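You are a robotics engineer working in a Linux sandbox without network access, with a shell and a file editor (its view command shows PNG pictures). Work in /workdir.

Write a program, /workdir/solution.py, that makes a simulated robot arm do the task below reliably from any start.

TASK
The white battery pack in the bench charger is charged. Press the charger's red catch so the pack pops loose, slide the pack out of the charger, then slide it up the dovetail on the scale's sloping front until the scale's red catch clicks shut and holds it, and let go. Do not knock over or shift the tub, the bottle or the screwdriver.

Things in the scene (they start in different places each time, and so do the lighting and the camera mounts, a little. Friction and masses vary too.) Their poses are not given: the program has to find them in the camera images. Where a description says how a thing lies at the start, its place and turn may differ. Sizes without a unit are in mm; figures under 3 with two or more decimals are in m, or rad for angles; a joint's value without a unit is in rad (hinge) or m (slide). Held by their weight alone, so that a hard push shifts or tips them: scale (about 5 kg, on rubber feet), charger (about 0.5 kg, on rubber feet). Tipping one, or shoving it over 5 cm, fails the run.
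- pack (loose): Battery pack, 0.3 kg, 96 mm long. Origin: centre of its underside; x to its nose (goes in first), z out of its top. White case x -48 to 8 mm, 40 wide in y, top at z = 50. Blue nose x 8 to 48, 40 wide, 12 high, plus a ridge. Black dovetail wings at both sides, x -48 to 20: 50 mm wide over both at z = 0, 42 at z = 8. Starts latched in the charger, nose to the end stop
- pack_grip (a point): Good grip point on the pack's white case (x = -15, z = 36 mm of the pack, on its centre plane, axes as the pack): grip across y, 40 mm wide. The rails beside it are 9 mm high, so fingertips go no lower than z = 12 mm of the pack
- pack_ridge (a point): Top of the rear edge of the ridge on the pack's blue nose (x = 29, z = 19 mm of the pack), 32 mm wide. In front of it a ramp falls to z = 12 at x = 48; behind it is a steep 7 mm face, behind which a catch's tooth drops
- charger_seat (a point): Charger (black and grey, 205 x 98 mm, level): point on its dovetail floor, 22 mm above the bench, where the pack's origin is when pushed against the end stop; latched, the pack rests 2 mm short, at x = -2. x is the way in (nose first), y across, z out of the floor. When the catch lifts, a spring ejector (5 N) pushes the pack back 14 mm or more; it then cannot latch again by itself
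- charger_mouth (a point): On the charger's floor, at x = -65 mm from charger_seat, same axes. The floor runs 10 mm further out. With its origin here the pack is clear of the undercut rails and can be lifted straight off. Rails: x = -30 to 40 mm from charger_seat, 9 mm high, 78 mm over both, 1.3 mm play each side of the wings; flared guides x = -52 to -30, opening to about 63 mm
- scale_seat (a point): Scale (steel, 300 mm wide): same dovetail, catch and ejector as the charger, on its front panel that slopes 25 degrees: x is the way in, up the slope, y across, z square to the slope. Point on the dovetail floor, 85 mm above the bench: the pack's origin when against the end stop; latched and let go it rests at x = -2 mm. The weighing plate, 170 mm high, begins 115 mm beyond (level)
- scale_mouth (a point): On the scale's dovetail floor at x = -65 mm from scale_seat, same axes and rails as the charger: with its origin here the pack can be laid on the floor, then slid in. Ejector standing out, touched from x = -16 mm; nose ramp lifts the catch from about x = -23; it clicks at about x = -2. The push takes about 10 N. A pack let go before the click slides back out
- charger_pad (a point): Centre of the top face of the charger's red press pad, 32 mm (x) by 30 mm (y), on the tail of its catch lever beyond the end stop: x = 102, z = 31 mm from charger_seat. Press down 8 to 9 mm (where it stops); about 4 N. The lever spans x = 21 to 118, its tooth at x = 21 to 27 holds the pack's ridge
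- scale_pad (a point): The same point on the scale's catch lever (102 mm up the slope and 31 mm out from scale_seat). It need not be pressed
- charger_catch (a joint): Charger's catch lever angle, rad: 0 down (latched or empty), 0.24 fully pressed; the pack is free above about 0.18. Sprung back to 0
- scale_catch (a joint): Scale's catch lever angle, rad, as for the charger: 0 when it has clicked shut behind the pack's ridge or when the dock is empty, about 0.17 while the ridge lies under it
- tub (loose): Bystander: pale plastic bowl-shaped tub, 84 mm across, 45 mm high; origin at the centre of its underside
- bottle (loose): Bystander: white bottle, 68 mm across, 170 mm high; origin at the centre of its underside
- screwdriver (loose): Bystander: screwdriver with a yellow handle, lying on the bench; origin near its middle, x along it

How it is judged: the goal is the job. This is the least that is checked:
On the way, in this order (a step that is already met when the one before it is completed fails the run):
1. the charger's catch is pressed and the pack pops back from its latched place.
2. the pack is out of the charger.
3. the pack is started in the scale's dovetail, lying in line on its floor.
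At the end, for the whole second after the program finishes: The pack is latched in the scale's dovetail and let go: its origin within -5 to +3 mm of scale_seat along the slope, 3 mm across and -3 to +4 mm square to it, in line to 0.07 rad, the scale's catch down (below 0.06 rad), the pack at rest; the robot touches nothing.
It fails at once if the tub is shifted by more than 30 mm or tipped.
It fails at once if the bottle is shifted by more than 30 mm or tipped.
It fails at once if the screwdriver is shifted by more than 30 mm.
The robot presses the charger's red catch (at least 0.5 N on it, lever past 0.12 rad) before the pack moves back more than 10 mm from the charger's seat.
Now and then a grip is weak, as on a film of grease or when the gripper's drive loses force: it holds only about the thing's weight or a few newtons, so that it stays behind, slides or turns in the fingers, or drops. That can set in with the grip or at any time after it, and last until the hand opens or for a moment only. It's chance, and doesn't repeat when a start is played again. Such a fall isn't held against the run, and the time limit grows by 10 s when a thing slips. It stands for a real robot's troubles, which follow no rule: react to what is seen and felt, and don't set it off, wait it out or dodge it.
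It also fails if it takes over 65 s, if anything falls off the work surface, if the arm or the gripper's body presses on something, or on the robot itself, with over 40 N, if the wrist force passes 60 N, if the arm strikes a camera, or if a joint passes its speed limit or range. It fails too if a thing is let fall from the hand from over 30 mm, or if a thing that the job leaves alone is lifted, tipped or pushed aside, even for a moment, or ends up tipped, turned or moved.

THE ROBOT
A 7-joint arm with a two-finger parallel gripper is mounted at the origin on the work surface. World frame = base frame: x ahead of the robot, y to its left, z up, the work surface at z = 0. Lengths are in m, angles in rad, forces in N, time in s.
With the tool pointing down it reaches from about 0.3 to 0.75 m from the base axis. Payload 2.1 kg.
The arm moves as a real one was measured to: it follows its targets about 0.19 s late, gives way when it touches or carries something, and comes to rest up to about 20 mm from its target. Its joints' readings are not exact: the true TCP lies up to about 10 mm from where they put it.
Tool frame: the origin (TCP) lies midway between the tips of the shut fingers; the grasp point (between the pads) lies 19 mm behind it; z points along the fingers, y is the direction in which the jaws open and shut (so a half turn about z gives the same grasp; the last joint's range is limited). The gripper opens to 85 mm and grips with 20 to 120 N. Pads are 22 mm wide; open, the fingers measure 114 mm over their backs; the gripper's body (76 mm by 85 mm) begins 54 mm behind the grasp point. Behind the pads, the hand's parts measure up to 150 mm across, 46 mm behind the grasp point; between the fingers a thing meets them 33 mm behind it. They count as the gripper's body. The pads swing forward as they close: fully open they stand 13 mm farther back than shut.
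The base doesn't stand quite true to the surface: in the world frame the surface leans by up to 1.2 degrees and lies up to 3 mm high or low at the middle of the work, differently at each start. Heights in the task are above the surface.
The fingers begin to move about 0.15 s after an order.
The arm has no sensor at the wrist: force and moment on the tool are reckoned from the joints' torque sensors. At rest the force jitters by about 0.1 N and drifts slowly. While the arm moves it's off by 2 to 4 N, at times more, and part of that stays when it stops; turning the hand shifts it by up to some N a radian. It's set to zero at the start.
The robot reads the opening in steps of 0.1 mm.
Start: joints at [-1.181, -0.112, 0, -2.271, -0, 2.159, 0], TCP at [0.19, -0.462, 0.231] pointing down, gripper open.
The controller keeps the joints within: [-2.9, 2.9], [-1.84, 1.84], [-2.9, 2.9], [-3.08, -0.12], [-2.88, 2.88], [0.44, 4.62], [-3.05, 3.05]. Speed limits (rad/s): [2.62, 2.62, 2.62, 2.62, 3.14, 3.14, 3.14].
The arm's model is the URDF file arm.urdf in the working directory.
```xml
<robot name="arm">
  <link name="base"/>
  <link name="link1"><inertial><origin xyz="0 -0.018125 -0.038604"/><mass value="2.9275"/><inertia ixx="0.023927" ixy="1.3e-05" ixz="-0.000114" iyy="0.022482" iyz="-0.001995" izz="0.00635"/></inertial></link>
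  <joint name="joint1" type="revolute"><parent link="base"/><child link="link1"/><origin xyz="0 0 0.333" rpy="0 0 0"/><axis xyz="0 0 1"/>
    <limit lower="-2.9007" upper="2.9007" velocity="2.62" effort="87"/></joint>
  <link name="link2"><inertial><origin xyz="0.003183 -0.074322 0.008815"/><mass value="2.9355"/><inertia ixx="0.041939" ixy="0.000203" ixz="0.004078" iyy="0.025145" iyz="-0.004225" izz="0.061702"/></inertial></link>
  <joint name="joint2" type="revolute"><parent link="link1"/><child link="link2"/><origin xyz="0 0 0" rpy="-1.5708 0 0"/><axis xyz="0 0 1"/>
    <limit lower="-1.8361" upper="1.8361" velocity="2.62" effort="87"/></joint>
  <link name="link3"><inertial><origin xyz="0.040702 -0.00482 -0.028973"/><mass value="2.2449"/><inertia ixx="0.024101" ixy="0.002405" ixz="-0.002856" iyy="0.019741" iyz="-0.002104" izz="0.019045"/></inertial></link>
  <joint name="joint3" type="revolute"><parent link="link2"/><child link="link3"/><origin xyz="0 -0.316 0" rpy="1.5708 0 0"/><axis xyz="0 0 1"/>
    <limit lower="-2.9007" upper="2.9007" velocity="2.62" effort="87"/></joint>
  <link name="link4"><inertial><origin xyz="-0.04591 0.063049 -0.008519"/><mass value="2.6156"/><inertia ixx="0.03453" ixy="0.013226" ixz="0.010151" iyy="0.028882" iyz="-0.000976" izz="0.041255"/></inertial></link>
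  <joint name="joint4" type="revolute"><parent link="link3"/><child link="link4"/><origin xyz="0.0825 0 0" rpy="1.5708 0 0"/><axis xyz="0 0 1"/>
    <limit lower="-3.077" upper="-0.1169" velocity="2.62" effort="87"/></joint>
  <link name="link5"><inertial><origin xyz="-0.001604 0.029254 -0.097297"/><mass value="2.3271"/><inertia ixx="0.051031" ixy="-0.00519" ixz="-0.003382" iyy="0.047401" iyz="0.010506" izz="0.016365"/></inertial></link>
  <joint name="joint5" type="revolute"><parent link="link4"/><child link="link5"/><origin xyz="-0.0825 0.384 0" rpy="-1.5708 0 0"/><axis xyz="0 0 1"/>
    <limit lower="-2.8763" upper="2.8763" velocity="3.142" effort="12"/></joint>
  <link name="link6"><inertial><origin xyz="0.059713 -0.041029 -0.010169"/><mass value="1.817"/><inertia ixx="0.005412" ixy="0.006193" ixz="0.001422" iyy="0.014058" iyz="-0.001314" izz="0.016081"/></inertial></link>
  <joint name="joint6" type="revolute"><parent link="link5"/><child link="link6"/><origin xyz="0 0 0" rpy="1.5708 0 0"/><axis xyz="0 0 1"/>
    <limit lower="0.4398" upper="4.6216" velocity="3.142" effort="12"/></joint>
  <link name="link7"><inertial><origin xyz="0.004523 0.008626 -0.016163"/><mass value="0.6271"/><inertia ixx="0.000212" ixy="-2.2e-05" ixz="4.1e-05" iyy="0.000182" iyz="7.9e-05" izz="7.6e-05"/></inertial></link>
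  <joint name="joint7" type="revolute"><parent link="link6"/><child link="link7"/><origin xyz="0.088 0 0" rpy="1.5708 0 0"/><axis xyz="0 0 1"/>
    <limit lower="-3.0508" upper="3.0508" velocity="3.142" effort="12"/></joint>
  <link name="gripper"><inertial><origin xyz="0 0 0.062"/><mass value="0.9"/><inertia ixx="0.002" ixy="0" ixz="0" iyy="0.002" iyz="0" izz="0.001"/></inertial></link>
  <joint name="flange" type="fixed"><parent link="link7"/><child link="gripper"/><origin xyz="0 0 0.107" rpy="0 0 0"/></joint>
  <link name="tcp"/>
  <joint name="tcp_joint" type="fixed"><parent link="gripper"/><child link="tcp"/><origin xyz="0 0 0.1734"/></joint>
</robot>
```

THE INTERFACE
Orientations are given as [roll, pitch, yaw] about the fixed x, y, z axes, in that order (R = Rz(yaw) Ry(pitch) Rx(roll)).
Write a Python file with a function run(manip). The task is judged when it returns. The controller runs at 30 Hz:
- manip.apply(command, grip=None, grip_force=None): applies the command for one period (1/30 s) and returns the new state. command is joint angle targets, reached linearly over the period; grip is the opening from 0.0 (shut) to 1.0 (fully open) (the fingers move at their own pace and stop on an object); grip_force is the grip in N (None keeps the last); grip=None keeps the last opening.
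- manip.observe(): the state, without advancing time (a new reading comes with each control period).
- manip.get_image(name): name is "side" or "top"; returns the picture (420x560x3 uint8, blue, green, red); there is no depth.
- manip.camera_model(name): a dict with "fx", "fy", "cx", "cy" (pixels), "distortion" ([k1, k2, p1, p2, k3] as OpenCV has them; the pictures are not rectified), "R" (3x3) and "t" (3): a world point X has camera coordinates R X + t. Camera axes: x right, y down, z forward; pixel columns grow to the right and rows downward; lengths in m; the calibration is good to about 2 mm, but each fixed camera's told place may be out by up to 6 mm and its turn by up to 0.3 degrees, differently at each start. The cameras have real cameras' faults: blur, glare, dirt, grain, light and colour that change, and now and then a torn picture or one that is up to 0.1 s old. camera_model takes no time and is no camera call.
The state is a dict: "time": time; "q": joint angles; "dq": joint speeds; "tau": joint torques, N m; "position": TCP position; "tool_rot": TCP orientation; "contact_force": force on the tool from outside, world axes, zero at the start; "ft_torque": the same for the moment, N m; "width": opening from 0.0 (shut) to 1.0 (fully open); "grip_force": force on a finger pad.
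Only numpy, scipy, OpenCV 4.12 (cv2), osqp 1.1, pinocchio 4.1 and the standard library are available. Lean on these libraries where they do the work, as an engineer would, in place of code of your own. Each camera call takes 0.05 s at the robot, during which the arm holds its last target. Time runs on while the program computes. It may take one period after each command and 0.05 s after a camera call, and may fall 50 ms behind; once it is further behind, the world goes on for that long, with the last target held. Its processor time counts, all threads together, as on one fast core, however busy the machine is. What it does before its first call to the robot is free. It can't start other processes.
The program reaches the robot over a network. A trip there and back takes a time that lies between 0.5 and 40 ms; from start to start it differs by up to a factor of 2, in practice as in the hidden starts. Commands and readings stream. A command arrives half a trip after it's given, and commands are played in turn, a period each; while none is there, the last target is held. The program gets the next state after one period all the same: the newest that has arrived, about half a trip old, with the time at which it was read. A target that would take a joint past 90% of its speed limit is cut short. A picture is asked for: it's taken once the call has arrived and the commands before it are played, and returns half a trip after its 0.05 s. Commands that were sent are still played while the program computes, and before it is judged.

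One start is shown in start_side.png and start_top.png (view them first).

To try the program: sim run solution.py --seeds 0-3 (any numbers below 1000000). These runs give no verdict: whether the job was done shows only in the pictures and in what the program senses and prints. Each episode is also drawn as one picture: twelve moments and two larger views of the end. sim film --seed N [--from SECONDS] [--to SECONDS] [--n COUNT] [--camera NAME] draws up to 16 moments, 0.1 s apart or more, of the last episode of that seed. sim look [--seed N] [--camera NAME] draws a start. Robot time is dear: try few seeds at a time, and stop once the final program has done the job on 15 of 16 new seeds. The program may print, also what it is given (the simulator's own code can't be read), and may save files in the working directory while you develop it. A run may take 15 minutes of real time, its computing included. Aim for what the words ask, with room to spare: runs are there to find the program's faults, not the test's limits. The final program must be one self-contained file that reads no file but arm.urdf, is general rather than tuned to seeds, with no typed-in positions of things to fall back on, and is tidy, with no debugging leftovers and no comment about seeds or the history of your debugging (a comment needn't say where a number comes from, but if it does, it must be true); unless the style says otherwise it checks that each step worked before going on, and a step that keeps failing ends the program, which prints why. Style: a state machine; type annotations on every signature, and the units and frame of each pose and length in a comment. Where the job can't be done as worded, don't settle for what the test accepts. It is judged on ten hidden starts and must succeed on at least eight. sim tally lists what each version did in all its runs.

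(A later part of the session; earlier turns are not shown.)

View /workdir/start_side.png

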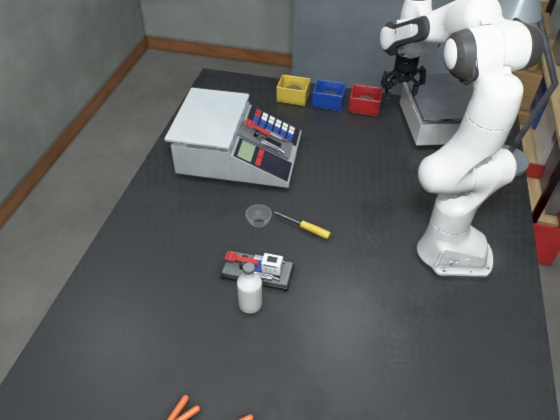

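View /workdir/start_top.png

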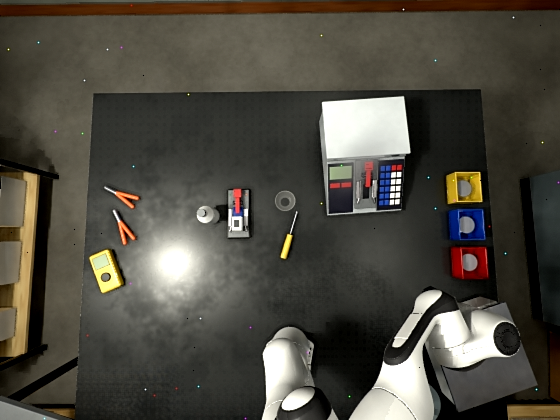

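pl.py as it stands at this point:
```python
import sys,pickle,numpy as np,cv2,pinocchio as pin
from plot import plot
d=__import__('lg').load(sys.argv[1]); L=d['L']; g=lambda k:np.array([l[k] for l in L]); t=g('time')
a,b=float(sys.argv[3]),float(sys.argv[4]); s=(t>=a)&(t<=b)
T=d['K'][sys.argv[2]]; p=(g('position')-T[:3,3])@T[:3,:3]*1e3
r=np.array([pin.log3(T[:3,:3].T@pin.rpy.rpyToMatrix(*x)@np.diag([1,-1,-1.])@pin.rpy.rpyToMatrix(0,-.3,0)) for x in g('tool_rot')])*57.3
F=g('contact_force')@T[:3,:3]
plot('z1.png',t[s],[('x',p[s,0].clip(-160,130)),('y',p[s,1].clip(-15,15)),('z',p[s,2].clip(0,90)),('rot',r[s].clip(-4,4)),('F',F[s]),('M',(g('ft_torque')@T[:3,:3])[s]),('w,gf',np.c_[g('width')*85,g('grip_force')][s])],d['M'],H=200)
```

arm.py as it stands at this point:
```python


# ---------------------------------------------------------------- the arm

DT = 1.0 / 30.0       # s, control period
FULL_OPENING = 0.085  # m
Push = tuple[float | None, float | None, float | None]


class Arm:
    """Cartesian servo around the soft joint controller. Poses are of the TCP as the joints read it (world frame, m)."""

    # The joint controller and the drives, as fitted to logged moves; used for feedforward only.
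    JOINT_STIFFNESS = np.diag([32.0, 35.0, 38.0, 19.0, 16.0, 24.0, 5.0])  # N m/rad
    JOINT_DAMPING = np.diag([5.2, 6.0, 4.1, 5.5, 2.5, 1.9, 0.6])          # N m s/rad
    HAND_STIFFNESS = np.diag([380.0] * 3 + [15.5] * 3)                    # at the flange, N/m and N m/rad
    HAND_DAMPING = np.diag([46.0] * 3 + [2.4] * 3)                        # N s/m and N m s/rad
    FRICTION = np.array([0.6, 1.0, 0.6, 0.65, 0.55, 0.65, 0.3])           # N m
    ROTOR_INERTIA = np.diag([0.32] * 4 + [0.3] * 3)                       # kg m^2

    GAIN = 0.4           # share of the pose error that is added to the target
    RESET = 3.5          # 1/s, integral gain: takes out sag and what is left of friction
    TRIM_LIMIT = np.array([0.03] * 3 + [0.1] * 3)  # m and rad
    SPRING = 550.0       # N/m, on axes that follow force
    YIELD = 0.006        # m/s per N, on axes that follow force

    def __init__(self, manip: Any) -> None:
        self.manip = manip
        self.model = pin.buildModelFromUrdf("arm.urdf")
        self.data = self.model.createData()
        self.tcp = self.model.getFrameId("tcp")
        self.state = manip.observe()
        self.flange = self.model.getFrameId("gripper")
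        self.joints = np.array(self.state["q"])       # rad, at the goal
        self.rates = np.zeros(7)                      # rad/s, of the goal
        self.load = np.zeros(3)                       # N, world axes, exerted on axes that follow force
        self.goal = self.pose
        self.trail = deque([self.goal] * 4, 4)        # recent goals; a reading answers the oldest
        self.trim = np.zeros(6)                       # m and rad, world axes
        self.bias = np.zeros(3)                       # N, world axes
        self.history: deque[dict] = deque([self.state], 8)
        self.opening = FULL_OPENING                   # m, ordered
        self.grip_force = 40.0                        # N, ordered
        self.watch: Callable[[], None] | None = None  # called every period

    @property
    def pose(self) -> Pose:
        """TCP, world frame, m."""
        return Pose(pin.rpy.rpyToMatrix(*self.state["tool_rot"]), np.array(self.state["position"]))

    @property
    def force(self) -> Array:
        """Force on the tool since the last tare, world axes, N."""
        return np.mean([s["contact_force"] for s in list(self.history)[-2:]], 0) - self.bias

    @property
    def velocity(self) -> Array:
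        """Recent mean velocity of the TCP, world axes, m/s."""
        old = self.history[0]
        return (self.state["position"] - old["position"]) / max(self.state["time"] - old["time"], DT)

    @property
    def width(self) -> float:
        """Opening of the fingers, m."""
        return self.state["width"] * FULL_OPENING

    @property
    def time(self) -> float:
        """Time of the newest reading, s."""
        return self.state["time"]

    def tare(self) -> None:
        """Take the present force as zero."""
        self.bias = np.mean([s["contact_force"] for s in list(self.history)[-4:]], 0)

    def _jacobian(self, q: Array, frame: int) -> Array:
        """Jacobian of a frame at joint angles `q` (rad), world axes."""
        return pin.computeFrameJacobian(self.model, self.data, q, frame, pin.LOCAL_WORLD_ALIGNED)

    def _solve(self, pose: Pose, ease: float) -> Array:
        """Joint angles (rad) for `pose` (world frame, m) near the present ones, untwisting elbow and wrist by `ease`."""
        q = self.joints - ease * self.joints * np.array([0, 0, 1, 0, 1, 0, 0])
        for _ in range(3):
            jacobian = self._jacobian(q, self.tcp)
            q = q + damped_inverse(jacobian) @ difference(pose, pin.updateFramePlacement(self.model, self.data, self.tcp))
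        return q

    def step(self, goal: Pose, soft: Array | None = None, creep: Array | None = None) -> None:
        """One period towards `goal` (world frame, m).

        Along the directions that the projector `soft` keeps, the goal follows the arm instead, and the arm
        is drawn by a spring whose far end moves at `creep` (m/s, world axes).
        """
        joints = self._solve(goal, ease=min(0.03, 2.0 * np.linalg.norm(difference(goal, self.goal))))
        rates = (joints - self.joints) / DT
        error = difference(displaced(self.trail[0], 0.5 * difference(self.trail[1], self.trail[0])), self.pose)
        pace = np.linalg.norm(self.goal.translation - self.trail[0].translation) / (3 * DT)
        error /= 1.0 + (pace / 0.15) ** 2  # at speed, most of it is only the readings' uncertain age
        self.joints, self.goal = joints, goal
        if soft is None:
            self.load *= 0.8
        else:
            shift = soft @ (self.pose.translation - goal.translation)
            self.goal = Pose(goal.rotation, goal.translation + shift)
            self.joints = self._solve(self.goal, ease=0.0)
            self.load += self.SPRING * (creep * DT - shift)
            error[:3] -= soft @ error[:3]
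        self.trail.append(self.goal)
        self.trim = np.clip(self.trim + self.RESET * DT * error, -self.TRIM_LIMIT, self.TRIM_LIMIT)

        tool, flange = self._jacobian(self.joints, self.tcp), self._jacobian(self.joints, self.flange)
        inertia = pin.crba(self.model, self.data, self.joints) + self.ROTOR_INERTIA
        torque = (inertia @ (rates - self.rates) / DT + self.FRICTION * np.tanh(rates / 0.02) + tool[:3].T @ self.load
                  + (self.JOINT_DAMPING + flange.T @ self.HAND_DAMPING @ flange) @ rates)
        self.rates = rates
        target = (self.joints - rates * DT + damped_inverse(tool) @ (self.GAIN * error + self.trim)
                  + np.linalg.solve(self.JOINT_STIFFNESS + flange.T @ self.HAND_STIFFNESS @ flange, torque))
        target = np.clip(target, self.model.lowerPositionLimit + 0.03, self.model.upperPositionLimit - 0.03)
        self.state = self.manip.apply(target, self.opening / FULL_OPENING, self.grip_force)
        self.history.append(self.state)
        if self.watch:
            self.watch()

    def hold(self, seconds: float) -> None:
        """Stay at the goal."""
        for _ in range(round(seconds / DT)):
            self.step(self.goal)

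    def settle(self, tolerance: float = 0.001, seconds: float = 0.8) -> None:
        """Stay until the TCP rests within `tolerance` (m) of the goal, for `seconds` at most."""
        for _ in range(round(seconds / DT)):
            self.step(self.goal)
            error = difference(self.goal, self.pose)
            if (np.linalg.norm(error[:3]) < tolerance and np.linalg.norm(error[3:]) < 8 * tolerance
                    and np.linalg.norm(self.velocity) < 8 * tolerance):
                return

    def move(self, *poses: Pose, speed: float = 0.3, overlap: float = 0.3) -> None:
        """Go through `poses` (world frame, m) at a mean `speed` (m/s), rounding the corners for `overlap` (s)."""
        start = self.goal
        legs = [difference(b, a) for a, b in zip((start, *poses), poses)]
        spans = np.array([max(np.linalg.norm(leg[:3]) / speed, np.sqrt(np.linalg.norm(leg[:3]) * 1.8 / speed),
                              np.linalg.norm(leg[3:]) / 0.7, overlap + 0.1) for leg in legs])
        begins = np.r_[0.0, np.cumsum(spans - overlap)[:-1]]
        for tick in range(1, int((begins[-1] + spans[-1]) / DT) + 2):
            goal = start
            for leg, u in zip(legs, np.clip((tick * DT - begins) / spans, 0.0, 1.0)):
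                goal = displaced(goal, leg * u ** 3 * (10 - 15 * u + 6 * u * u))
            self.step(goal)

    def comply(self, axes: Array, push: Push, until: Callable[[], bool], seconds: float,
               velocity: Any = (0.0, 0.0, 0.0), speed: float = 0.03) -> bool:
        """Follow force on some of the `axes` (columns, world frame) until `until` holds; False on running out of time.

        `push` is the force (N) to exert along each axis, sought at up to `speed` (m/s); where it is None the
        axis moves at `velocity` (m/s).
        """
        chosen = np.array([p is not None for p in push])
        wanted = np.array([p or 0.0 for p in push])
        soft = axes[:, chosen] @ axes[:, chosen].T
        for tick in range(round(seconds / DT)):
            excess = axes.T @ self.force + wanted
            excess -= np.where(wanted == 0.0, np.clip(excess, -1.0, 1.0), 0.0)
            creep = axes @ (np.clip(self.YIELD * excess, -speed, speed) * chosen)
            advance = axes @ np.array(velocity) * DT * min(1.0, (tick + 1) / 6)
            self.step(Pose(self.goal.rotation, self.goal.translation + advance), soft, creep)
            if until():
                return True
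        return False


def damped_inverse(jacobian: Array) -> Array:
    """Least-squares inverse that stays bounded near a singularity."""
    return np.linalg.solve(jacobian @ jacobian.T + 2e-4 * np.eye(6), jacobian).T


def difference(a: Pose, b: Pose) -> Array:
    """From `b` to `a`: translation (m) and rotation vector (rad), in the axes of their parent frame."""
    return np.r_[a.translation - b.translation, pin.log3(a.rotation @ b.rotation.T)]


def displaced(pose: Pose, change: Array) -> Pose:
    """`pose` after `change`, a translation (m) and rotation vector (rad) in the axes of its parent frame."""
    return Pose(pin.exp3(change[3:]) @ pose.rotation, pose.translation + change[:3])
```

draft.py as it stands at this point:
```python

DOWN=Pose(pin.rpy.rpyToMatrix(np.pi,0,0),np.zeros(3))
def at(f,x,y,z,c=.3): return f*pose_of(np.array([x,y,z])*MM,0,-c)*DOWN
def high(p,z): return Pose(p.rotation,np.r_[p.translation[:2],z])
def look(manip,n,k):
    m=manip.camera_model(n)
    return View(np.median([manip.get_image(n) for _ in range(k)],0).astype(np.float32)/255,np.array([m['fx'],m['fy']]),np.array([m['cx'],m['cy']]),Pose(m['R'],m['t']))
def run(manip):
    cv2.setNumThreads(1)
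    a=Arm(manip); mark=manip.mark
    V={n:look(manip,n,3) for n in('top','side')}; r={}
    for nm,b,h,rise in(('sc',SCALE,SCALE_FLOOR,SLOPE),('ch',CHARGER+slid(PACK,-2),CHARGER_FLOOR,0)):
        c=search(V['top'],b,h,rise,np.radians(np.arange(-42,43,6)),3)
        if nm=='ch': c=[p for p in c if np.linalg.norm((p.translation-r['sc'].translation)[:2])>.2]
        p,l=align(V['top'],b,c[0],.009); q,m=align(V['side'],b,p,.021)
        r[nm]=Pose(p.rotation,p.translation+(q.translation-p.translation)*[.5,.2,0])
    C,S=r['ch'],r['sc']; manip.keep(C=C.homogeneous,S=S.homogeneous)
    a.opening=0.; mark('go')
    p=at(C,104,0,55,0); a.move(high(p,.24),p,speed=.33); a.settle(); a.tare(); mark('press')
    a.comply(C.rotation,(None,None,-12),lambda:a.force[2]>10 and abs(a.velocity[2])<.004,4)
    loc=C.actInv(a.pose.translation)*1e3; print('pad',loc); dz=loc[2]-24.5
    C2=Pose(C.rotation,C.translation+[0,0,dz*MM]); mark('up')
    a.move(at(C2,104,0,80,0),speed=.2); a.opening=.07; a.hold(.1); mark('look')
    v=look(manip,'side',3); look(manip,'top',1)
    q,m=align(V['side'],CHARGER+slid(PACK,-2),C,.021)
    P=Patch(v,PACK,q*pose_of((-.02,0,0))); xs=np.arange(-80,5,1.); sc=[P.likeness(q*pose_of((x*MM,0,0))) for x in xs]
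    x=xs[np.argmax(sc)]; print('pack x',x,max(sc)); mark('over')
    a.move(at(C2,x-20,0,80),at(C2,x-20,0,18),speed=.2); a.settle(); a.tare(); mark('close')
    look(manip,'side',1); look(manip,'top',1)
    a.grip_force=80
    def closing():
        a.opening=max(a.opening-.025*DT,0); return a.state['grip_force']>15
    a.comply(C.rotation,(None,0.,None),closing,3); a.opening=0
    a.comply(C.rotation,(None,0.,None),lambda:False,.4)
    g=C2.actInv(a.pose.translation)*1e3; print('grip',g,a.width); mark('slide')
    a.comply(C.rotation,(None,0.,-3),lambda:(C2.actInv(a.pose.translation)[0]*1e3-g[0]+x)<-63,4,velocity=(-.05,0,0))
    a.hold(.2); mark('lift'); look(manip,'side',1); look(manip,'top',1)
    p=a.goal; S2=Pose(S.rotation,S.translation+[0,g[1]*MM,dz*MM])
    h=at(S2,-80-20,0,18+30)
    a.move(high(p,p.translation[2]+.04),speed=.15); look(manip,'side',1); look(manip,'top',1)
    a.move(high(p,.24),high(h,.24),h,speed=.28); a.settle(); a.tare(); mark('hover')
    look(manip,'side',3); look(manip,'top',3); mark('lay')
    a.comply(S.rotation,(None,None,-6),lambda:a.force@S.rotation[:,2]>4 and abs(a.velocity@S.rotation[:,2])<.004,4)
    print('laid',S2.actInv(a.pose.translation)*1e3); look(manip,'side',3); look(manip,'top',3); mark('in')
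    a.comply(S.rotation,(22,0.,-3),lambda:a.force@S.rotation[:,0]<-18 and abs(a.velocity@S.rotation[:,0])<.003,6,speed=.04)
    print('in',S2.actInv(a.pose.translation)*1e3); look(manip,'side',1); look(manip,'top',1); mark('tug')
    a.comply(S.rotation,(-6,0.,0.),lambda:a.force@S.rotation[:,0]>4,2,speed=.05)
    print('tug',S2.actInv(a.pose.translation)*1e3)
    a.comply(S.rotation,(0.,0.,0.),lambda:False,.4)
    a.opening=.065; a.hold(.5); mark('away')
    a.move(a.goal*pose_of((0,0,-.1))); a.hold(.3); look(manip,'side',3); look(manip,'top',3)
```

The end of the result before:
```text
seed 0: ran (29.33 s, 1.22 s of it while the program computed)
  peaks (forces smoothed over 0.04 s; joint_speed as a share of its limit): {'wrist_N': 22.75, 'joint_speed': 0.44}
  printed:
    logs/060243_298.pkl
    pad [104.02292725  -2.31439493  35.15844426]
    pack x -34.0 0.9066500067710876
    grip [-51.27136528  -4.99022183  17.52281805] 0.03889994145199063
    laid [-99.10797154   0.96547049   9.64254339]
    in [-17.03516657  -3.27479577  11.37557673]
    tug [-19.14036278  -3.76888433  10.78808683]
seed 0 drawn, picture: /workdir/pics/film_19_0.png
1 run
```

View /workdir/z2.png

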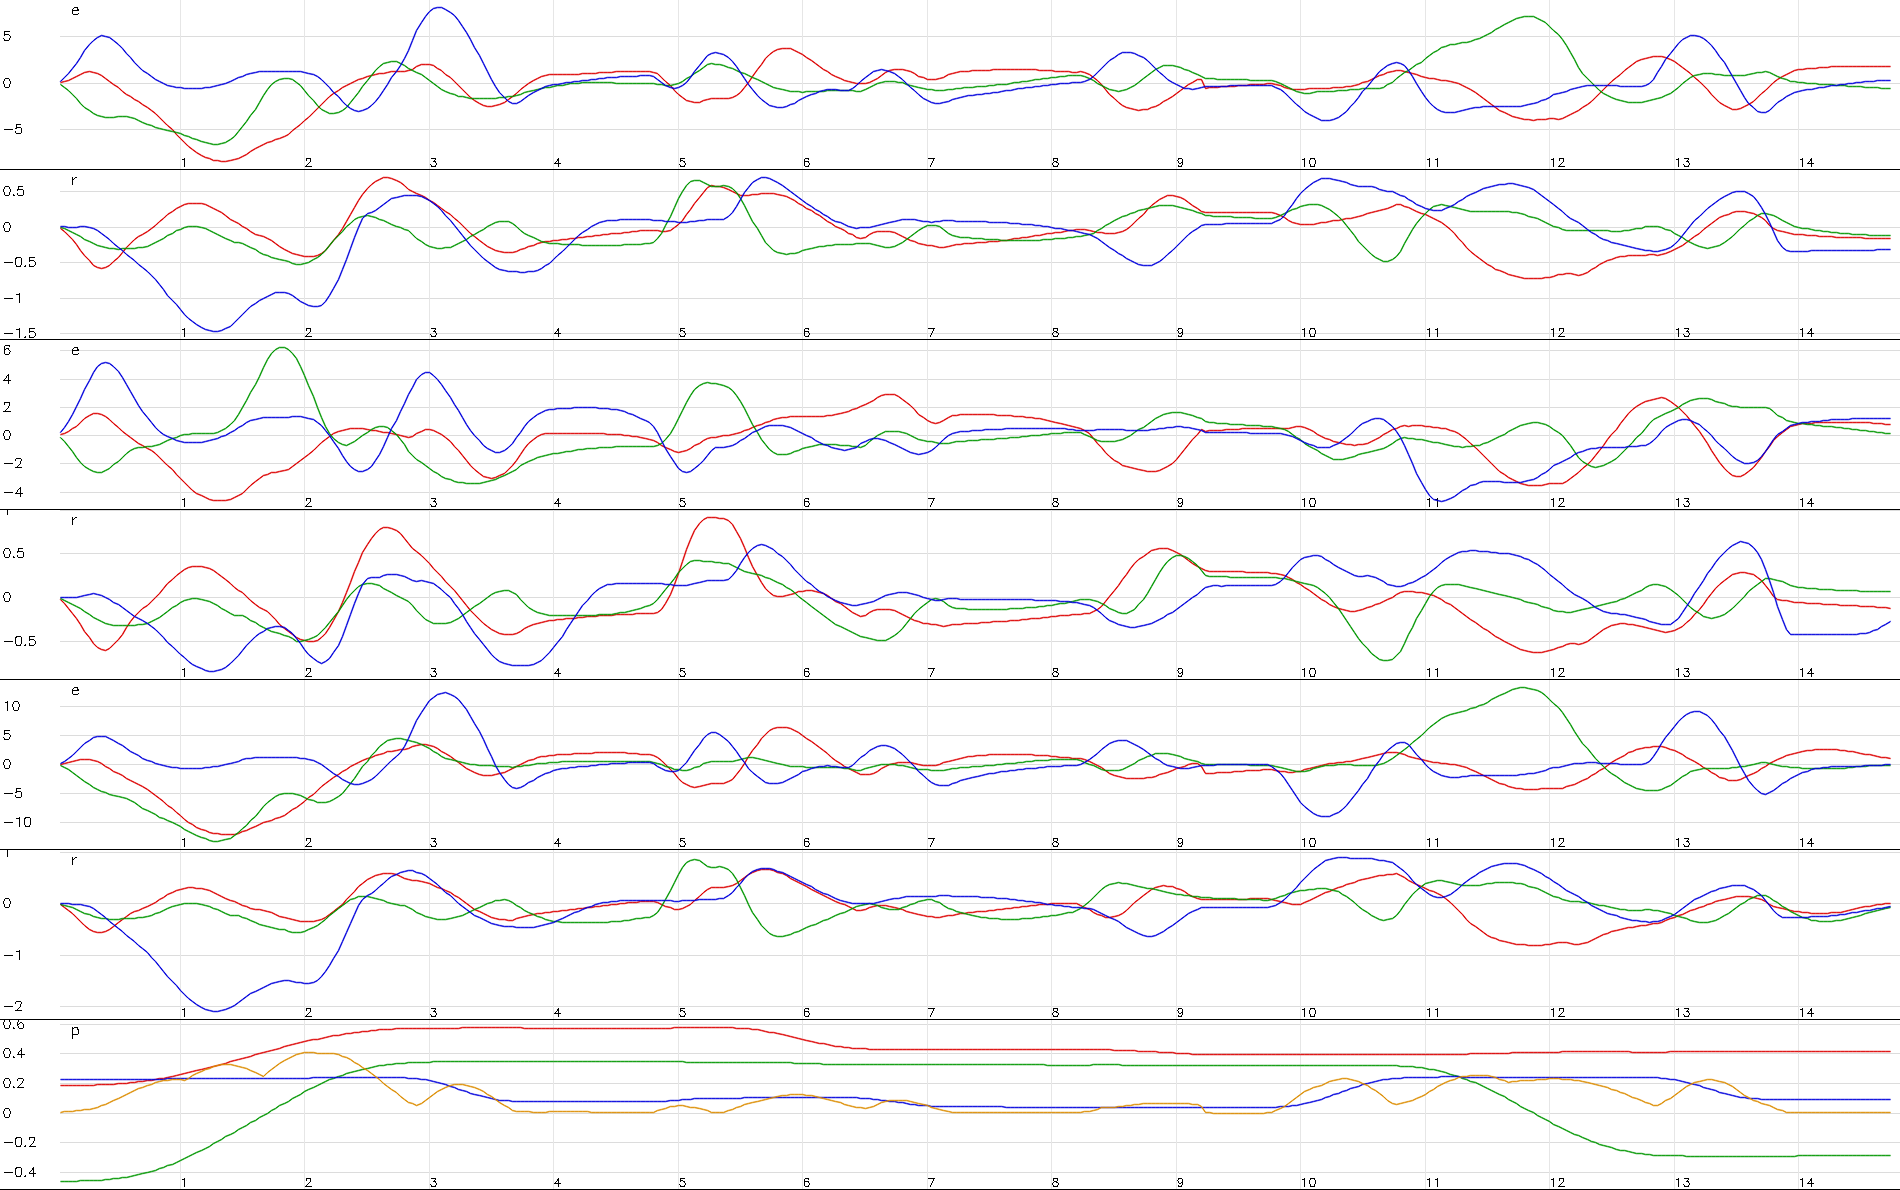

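```bash
cd /workdir; python3 pl.py 298 C 4 19; cp z1.png z2.png; python3 pl.py 298 S 18 30; cp z1.png z3.png
cat > ims.py <<'E'
import sys,lg,cv2,numpy as np
d=lg.load(sys.argv[1]); rows={'side':[],'top':[]}; seen=set()
a,b=(float(sys.argv[2]),float(sys.argv[3])) if len(sys.argv)>2 else (1,99)
for t,n,im,s in d['I']:
    if (t,n) in seen or not a<=t<=b: continue
    seen.add((t,n)); m=d['cm'][n]; p=s['position'].copy(); p[2]=min(p[2],.15); c=m['R']@p+m['t']; u,v=int(m['fx']*c[0]/c[2]+m['cx']),int(m['fy']*c[1]/c[2]+m['cy'])
    r=52 if n=='side' else 39; x=cv2.resize(cv2.getRectSubPix(im,(2*r,2*r),(u,v)),(380,380),interpolation=cv2.INTER_CUBIC); cv2.putText(x,'%.1f'%t,(5,15),0,.6,(0,255,255)); rows[n].append(x)
A=rows['side']+rows['top']; A+=[A[0]*0]*(-len(A)%5)
cv2.imwrite('z4.png',np.vstack([np.hstack(A[i:i+5]) for i in range(0,len(A),5)]))
E
python3 ims.py 298
```

View /workdir/z2.png

View /workdir/z3.png

View /workdir/z4.png

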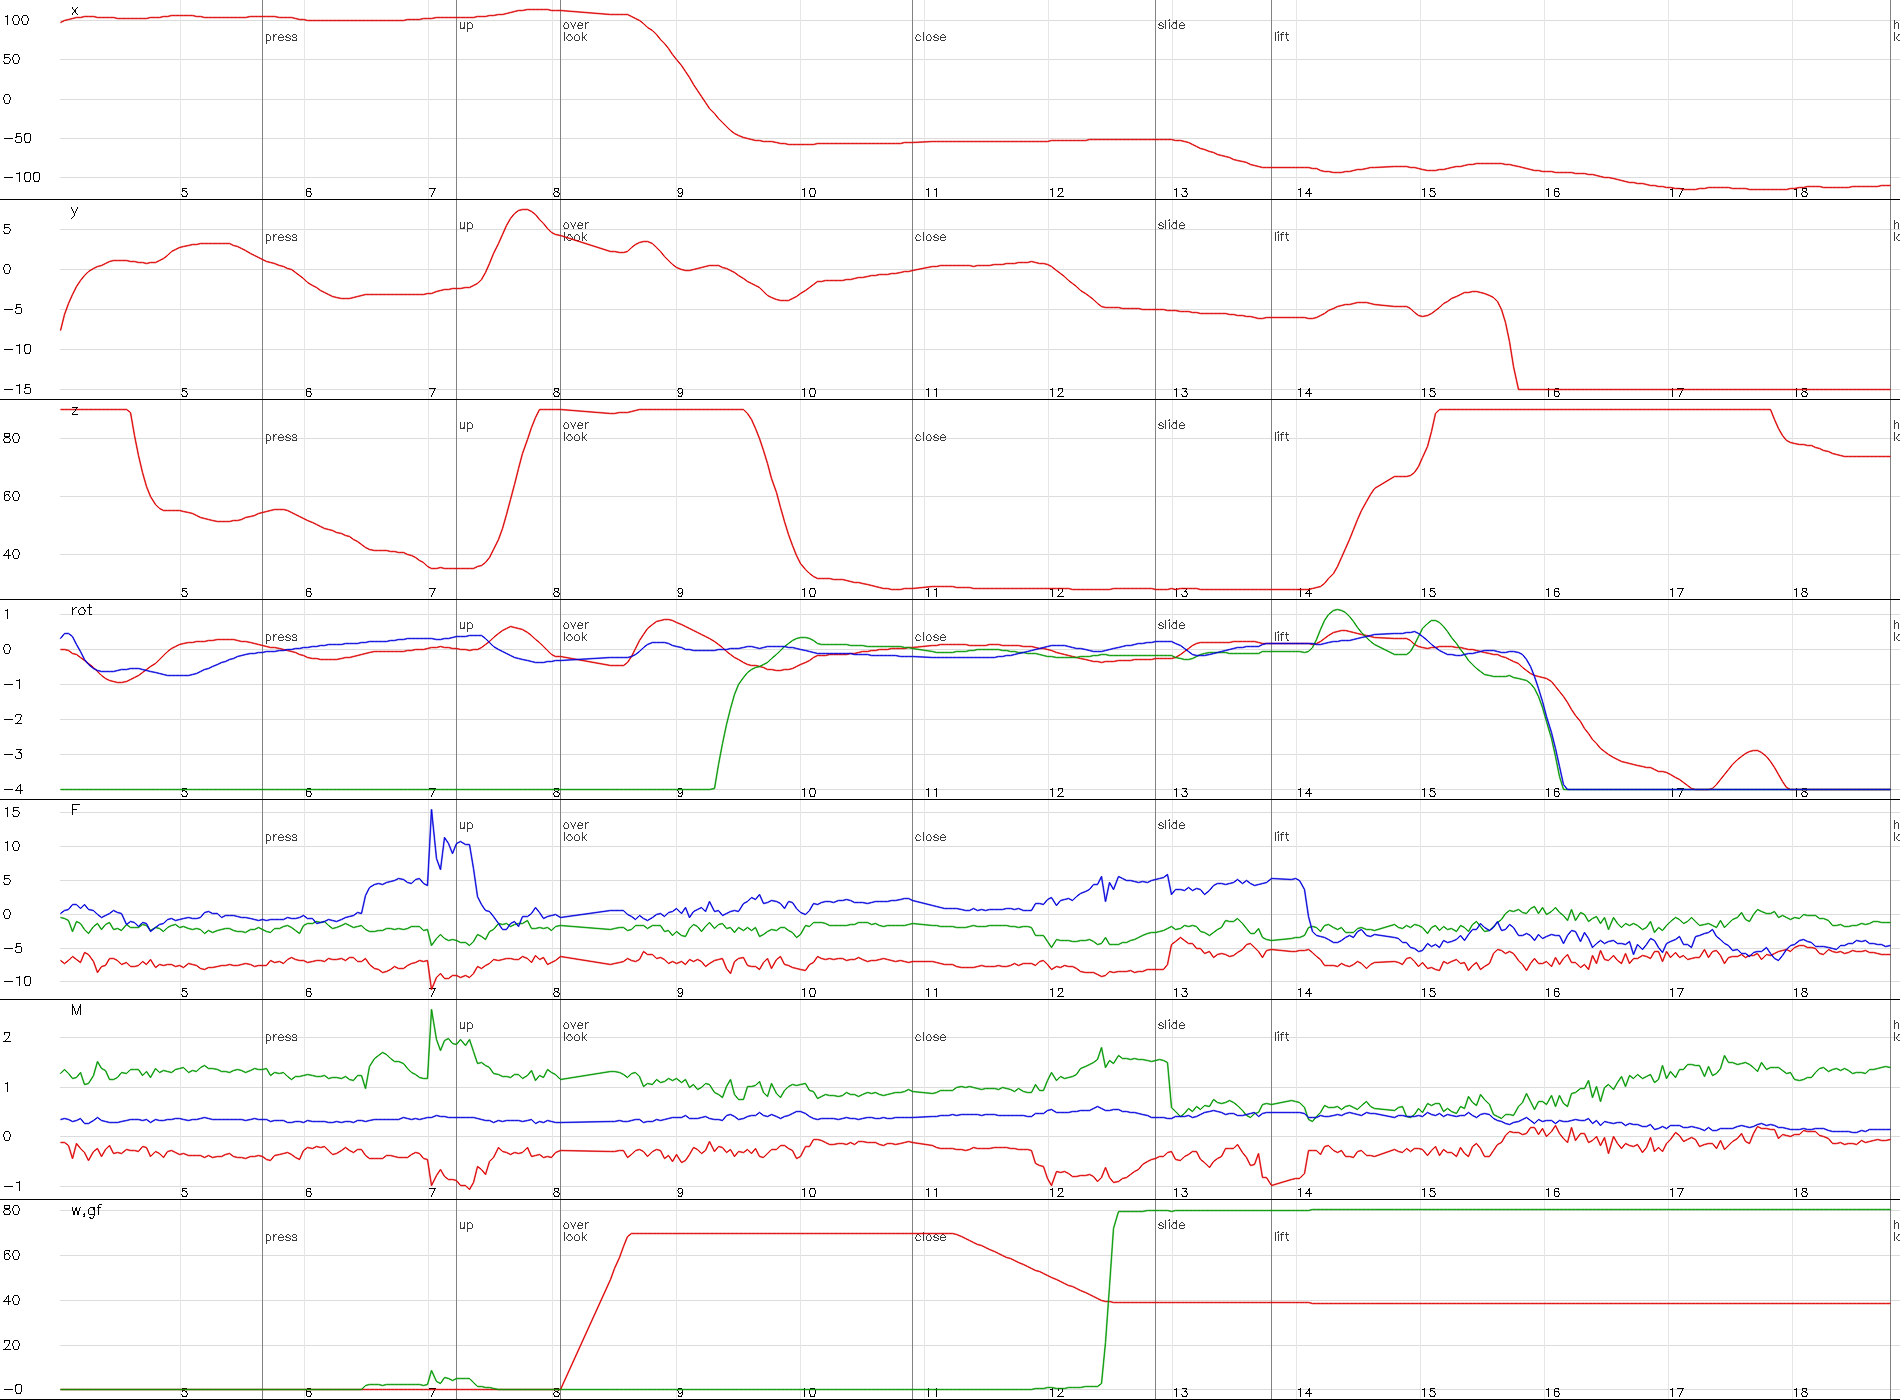

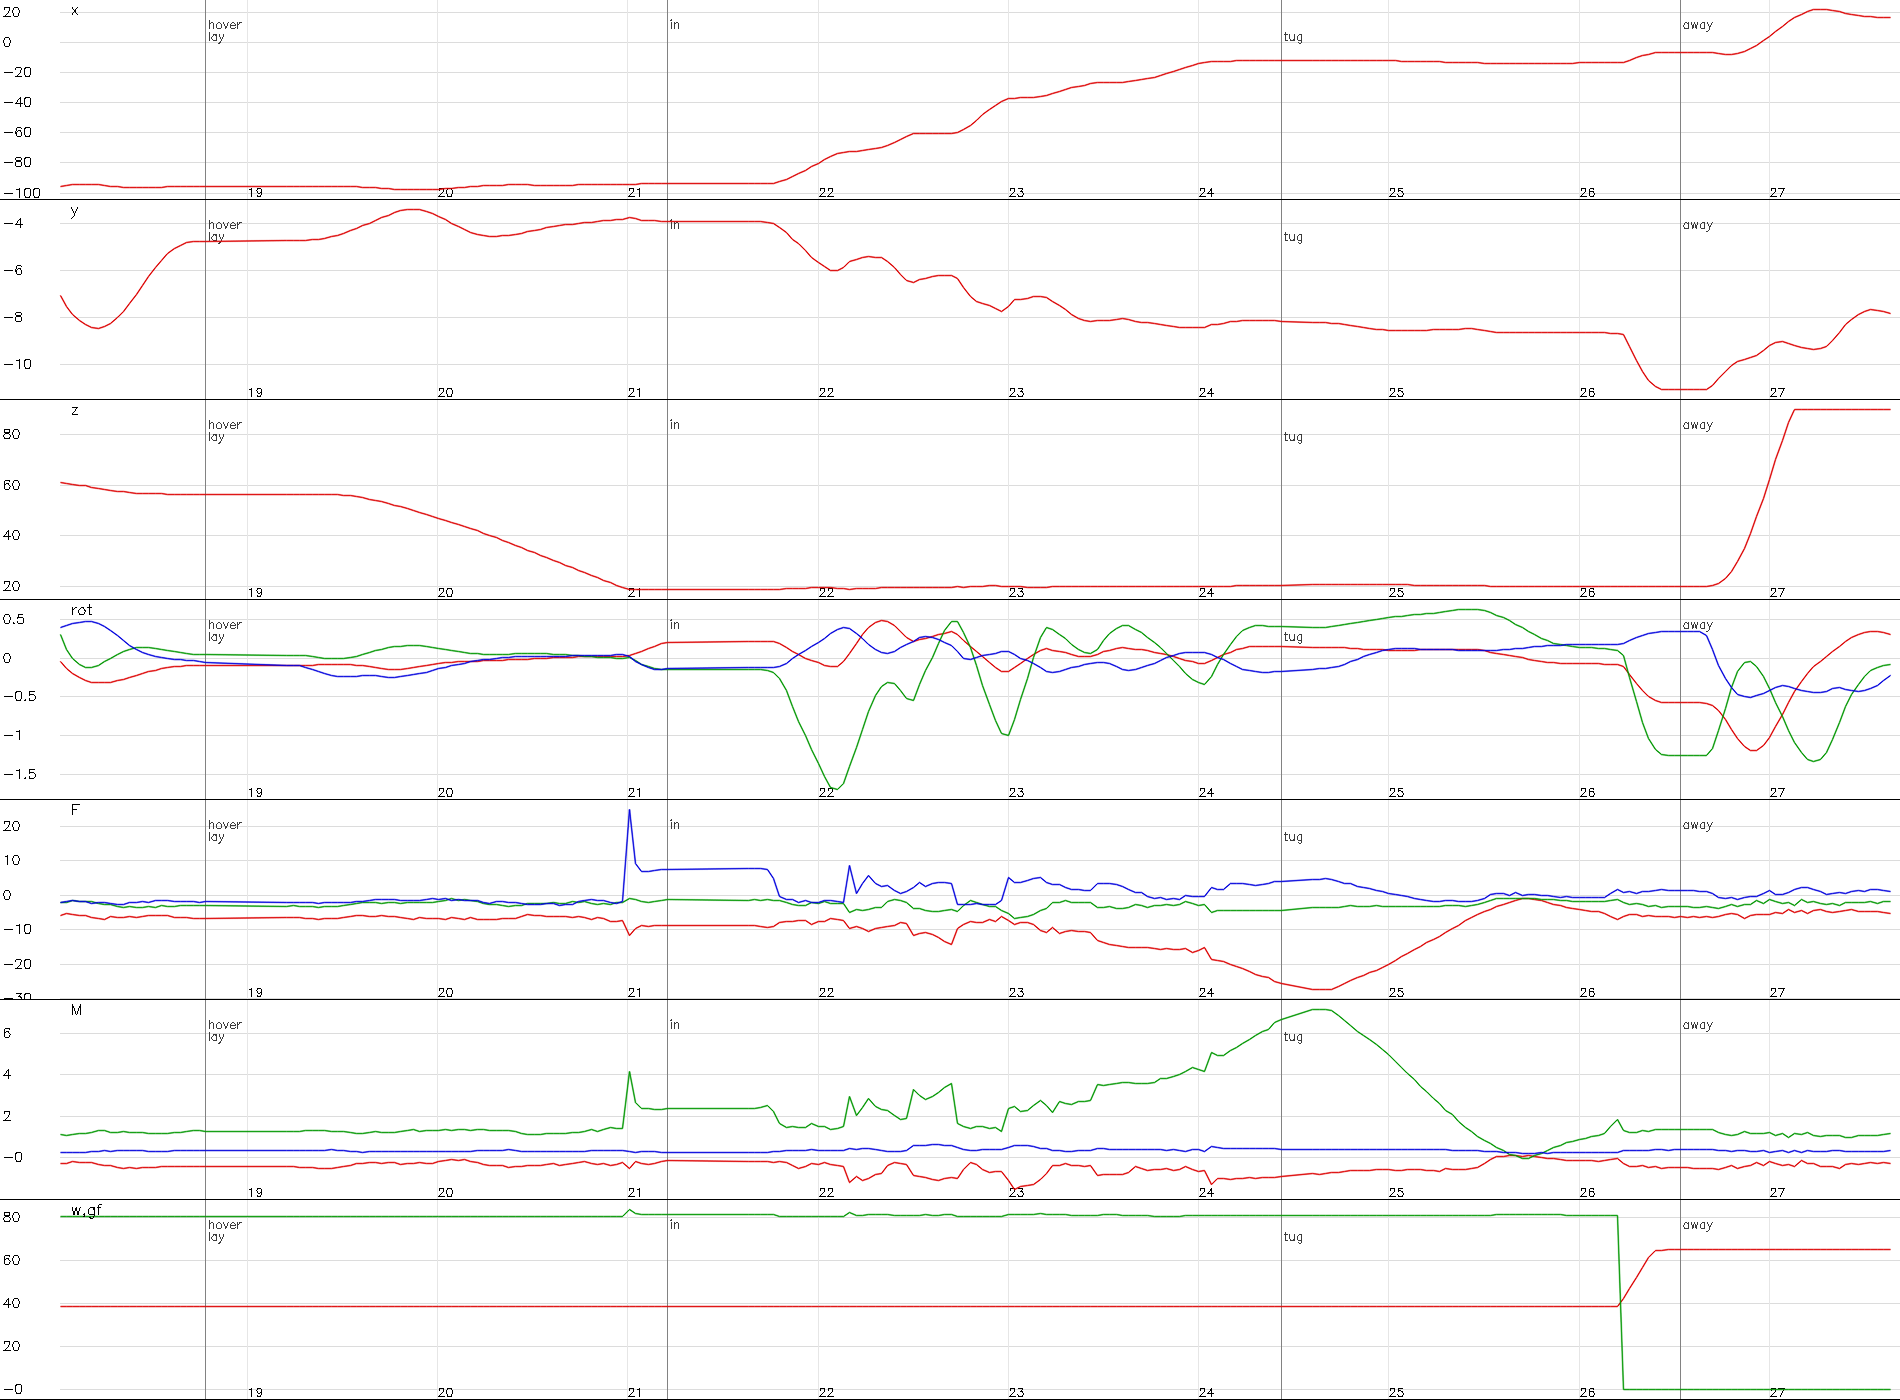

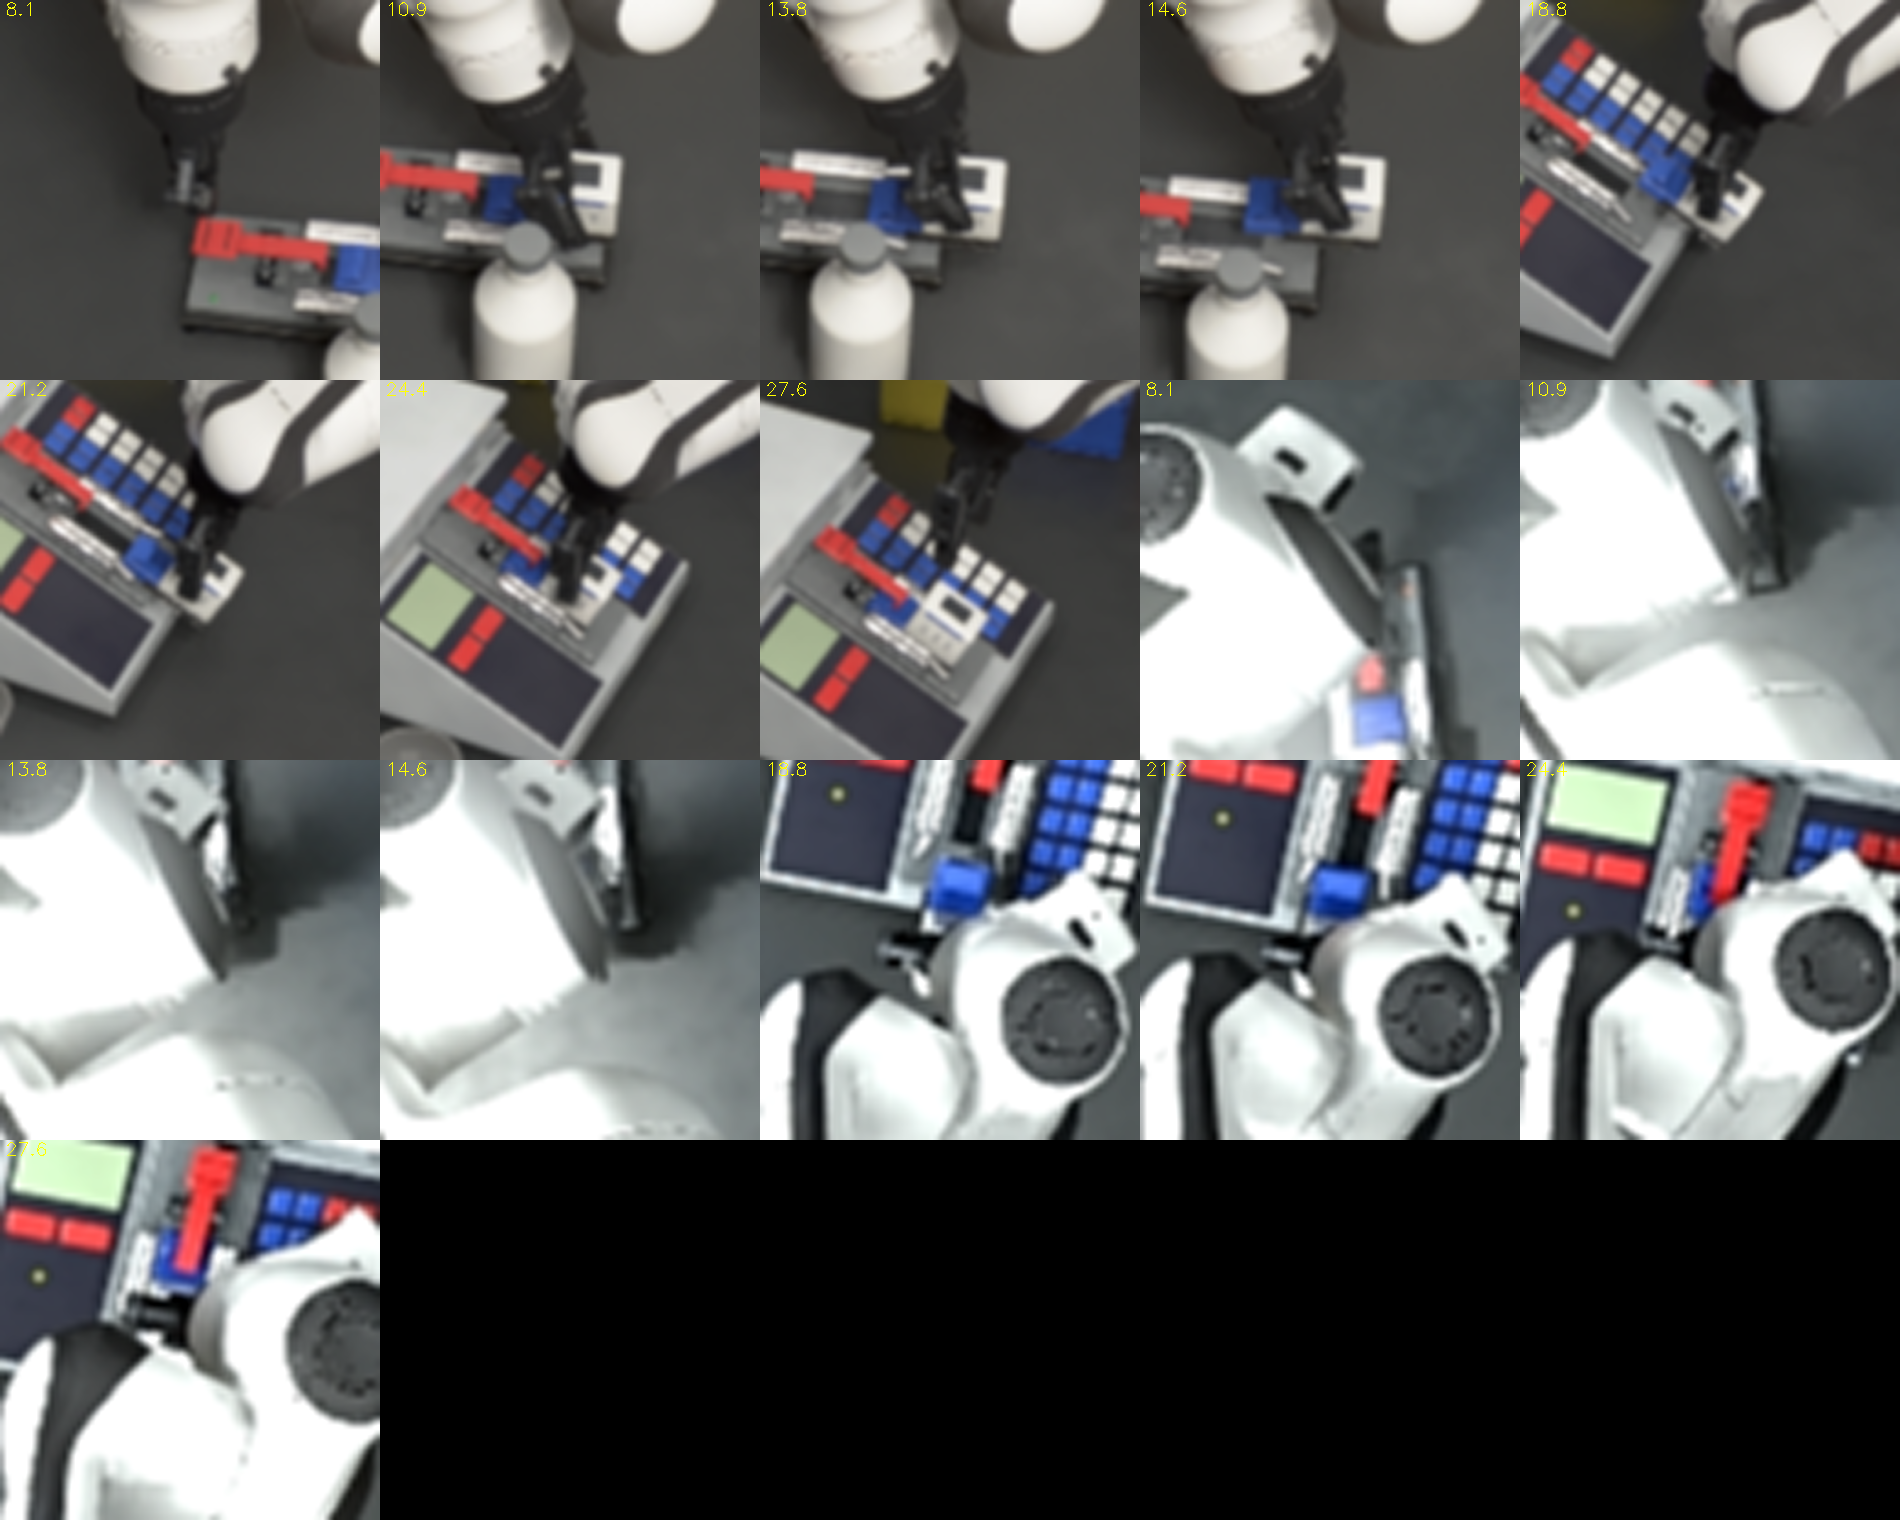

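```bash
cd /workdir; python3 - <<'E'
s=open('arm.py').read()
s=s.replace("""        self.joints, self.goal = joints, goal
        if soft is None:
""","""        travel = self.pose.translation - self.goal.translation
        self.joints, self.goal = joints, goal
        if soft is None:
""")
s=s.replace("""            shift = soft @ (self.pose.translation - goal.translation)
            self.goal = Pose(goal.rotation, goal.translation + shift)
""","""            self.goal = Pose(goal.rotation, goal.translation + soft @ (self.pose.translation - goal.translation))
""").replace("(creep * DT - shift)","(creep * DT - soft @ travel)")
s=s.replace("""        for tick in range(round(seconds / DT)):
            excess""","""        drive = np.zeros(3)  # m/s along the axes, smoothed, for the feedforward
        for _ in range(round(seconds / DT)):
            excess""")
s=s.replace("""            creep = axes @ (np.clip(self.YIELD * excess, -speed, speed) * chosen)
            advance = axes @ np.array(velocity) * DT * min(1.0, (tick + 1) / 6)
            self.step(Pose(self.goal.rotation, self.goal.translation + advance), soft, creep)
""","""            creep = np.clip(self.YIELD * excess, -speed, speed) * chosen
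            drive += 0.2 * (np.array(velocity) + np.where(np.abs(creep) >= speed, creep, 0.0) - drive)
            self.step(Pose(self.goal.rotation, self.goal.translation + axes @ drive * DT), soft, axes @ creep)
""")
open('arm.py','w').write(s)
s=open('draft.py').read()
s=s.replace("(None,None,-6),","(None,None,-6),").replace("<.004,4)\n    print('laid'","<.004,4,speed=.02)\n    print('laid'").replace("speed=.04)","speed=.03)").replace("<.004,4)\n    loc","<.004,4,speed=.02)\n    loc")
s=s.replace("a.force@S.rotation[:,0]<-18","a.force@S.rotation[:,0]<-17").replace("lambda:a.force@S.rotation[:,0]>4,2,speed=.05","lambda:a.force@S.rotation[:,0]>3,2,speed=.06")
open('draft.py','w').write(s)
E
cat vis.py arm.py draft.py wrap.py > t.py; sim run t.py --seeds 1-6
```

```text
seed 1: ran (28.49 s, 1.27 s of it while the program computed)
  peaks (forces smoothed over 0.04 s; joint_speed as a share of its limit): {'wrist_N': 51.01, 'joint_speed': 0.46}
  printed:
    logs/060411_298.pkl
    pad [105.15680455   0.56806455  29.24263656]
    pack x -47.0 0.91806560754776
    grip [-65.50161382 -13.83140314  50.33293158] 0.03721387587822014
    laid [-102.22879497   -0.17925606  -21.63280717]
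    in [-100.60175451   -0.10114954  -21.36066897]
    tug [-139.60797214   -2.16174682  -27.56206424]
seed 2: ran (31.43 s, 1.99 s of it while the program computed)
  peaks (forces smoothed over 0.04 s; joint_speed as a share of its limit): {'wrist_N': 19.43, 'joint_speed': 0.33}
  printed:
    logs/060411_649.pkl
    pad [105.21009237  -0.58286718  27.77119362]
    pack x -41.0 0.8734080791473389
    grip [-58.334687    -8.05278112  16.56885037] 0.039020374707259955
    laid [-99.54256756  -0.74150886  12.74616354]
    in [-19.91394397  -5.86284967  14.46483063]
    tug [-21.45943511  -6.36145051  14.27407163]
seed 3: ran (29.07 s, 1.33 s of it while the program computed)
  peaks (forces smoothed over 0.04 s; joint_speed as a share of its limit): {'wrist_N': 19.4, 'joint_speed': 0.28}
  printed:
    logs/060411_858.pkl
    pad [ 1.05817466e+02 -2.60568707e-03  2.43600538e+01]
    pack x -40.0 0.8073521256446838
    grip [-58.86435334  -1.97739249  18.4238306 ] 0.03877950819672131
    laid [-99.6334351    0.77868135  18.95053902]
    in [-12.09290336   3.33799848  22.628547  ]
    tug [-13.98705814   3.36222042  21.57755985]
seed 4: ran (30.37 s, 1.86 s of it while the program computed)
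  peaks (forces smoothed over 0.04 s; joint_speed as a share of its limit): {'wrist_N': 20.18, 'joint_speed': 0.36}
  printed:
    logs/060411_906.pkl
    pad [104.66180909  -1.46070224  31.64385006]
    pack x -38.0 0.7388302087783813
    grip [-56.54381296  -1.99538505  17.83783366] 0.03889994145199063
    laid [-99.34711559  -0.42578402  17.39746677]
    in [-17.74317921  -4.48142221  18.24194291]
    tug [-19.49250597  -4.80420589  17.87243791]
seed 5: ran (28.9 s, 1.21 s of it while the program computed)
  peaks (forces smoothed over 0.04 s; joint_speed as a share of its limit): {'wrist_N': 20.31, 'joint_speed': 0.46}
  printed:
    logs/060453_88.pkl
    pad [106.68479869   0.56530752  23.94160349]
    pack x -41.0 0.9033934473991394
    grip [-59.30052625  -9.5778759   19.15584723] 0.03877950819672131
    laid [-99.43637909   0.57601532  23.28078564]
    in [-88.8182816    1.05467399  24.7602059 ]
    tug [-136.19404227    1.90152823   23.41294373]
seed 6: ran (30.42 s, 1.48 s of it while the program computed)
  peaks (forces smoothed over 0.04 s; joint_speed as a share of its limit): {'wrist_N': 19.85, 'joint_speed': 0.47}
  printed:
    logs/060456_60.pkl
    pad [104.99611219  -0.59911592  31.59459811]
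    pack x -45.0 0.7828487157821655
    grip [-63.70323424   0.38430067  17.99503427] 0.03889994145199063
    laid [-100.03644082   -0.72454749   12.64675874]
    in [-17.71219248  -4.10592097  15.65248386]
    tug [-19.50321461  -4.17425405  14.26948411]
seed 1 drawn, picture: /workdir/pics/film_25_1.png
seed 2 drawn, picture: /workdir/pics/film_25_2.png
seed 3 drawn, picture: /workdir/pics/film_25_3.png
seed 4 drawn, picture: /workdir/pics/film_25_4.png
seed 5 drawn, picture: /workdir/pics/film_25_5.png
seed 6 drawn, picture: /workdir/pics/film_25_6.png
6 run
```

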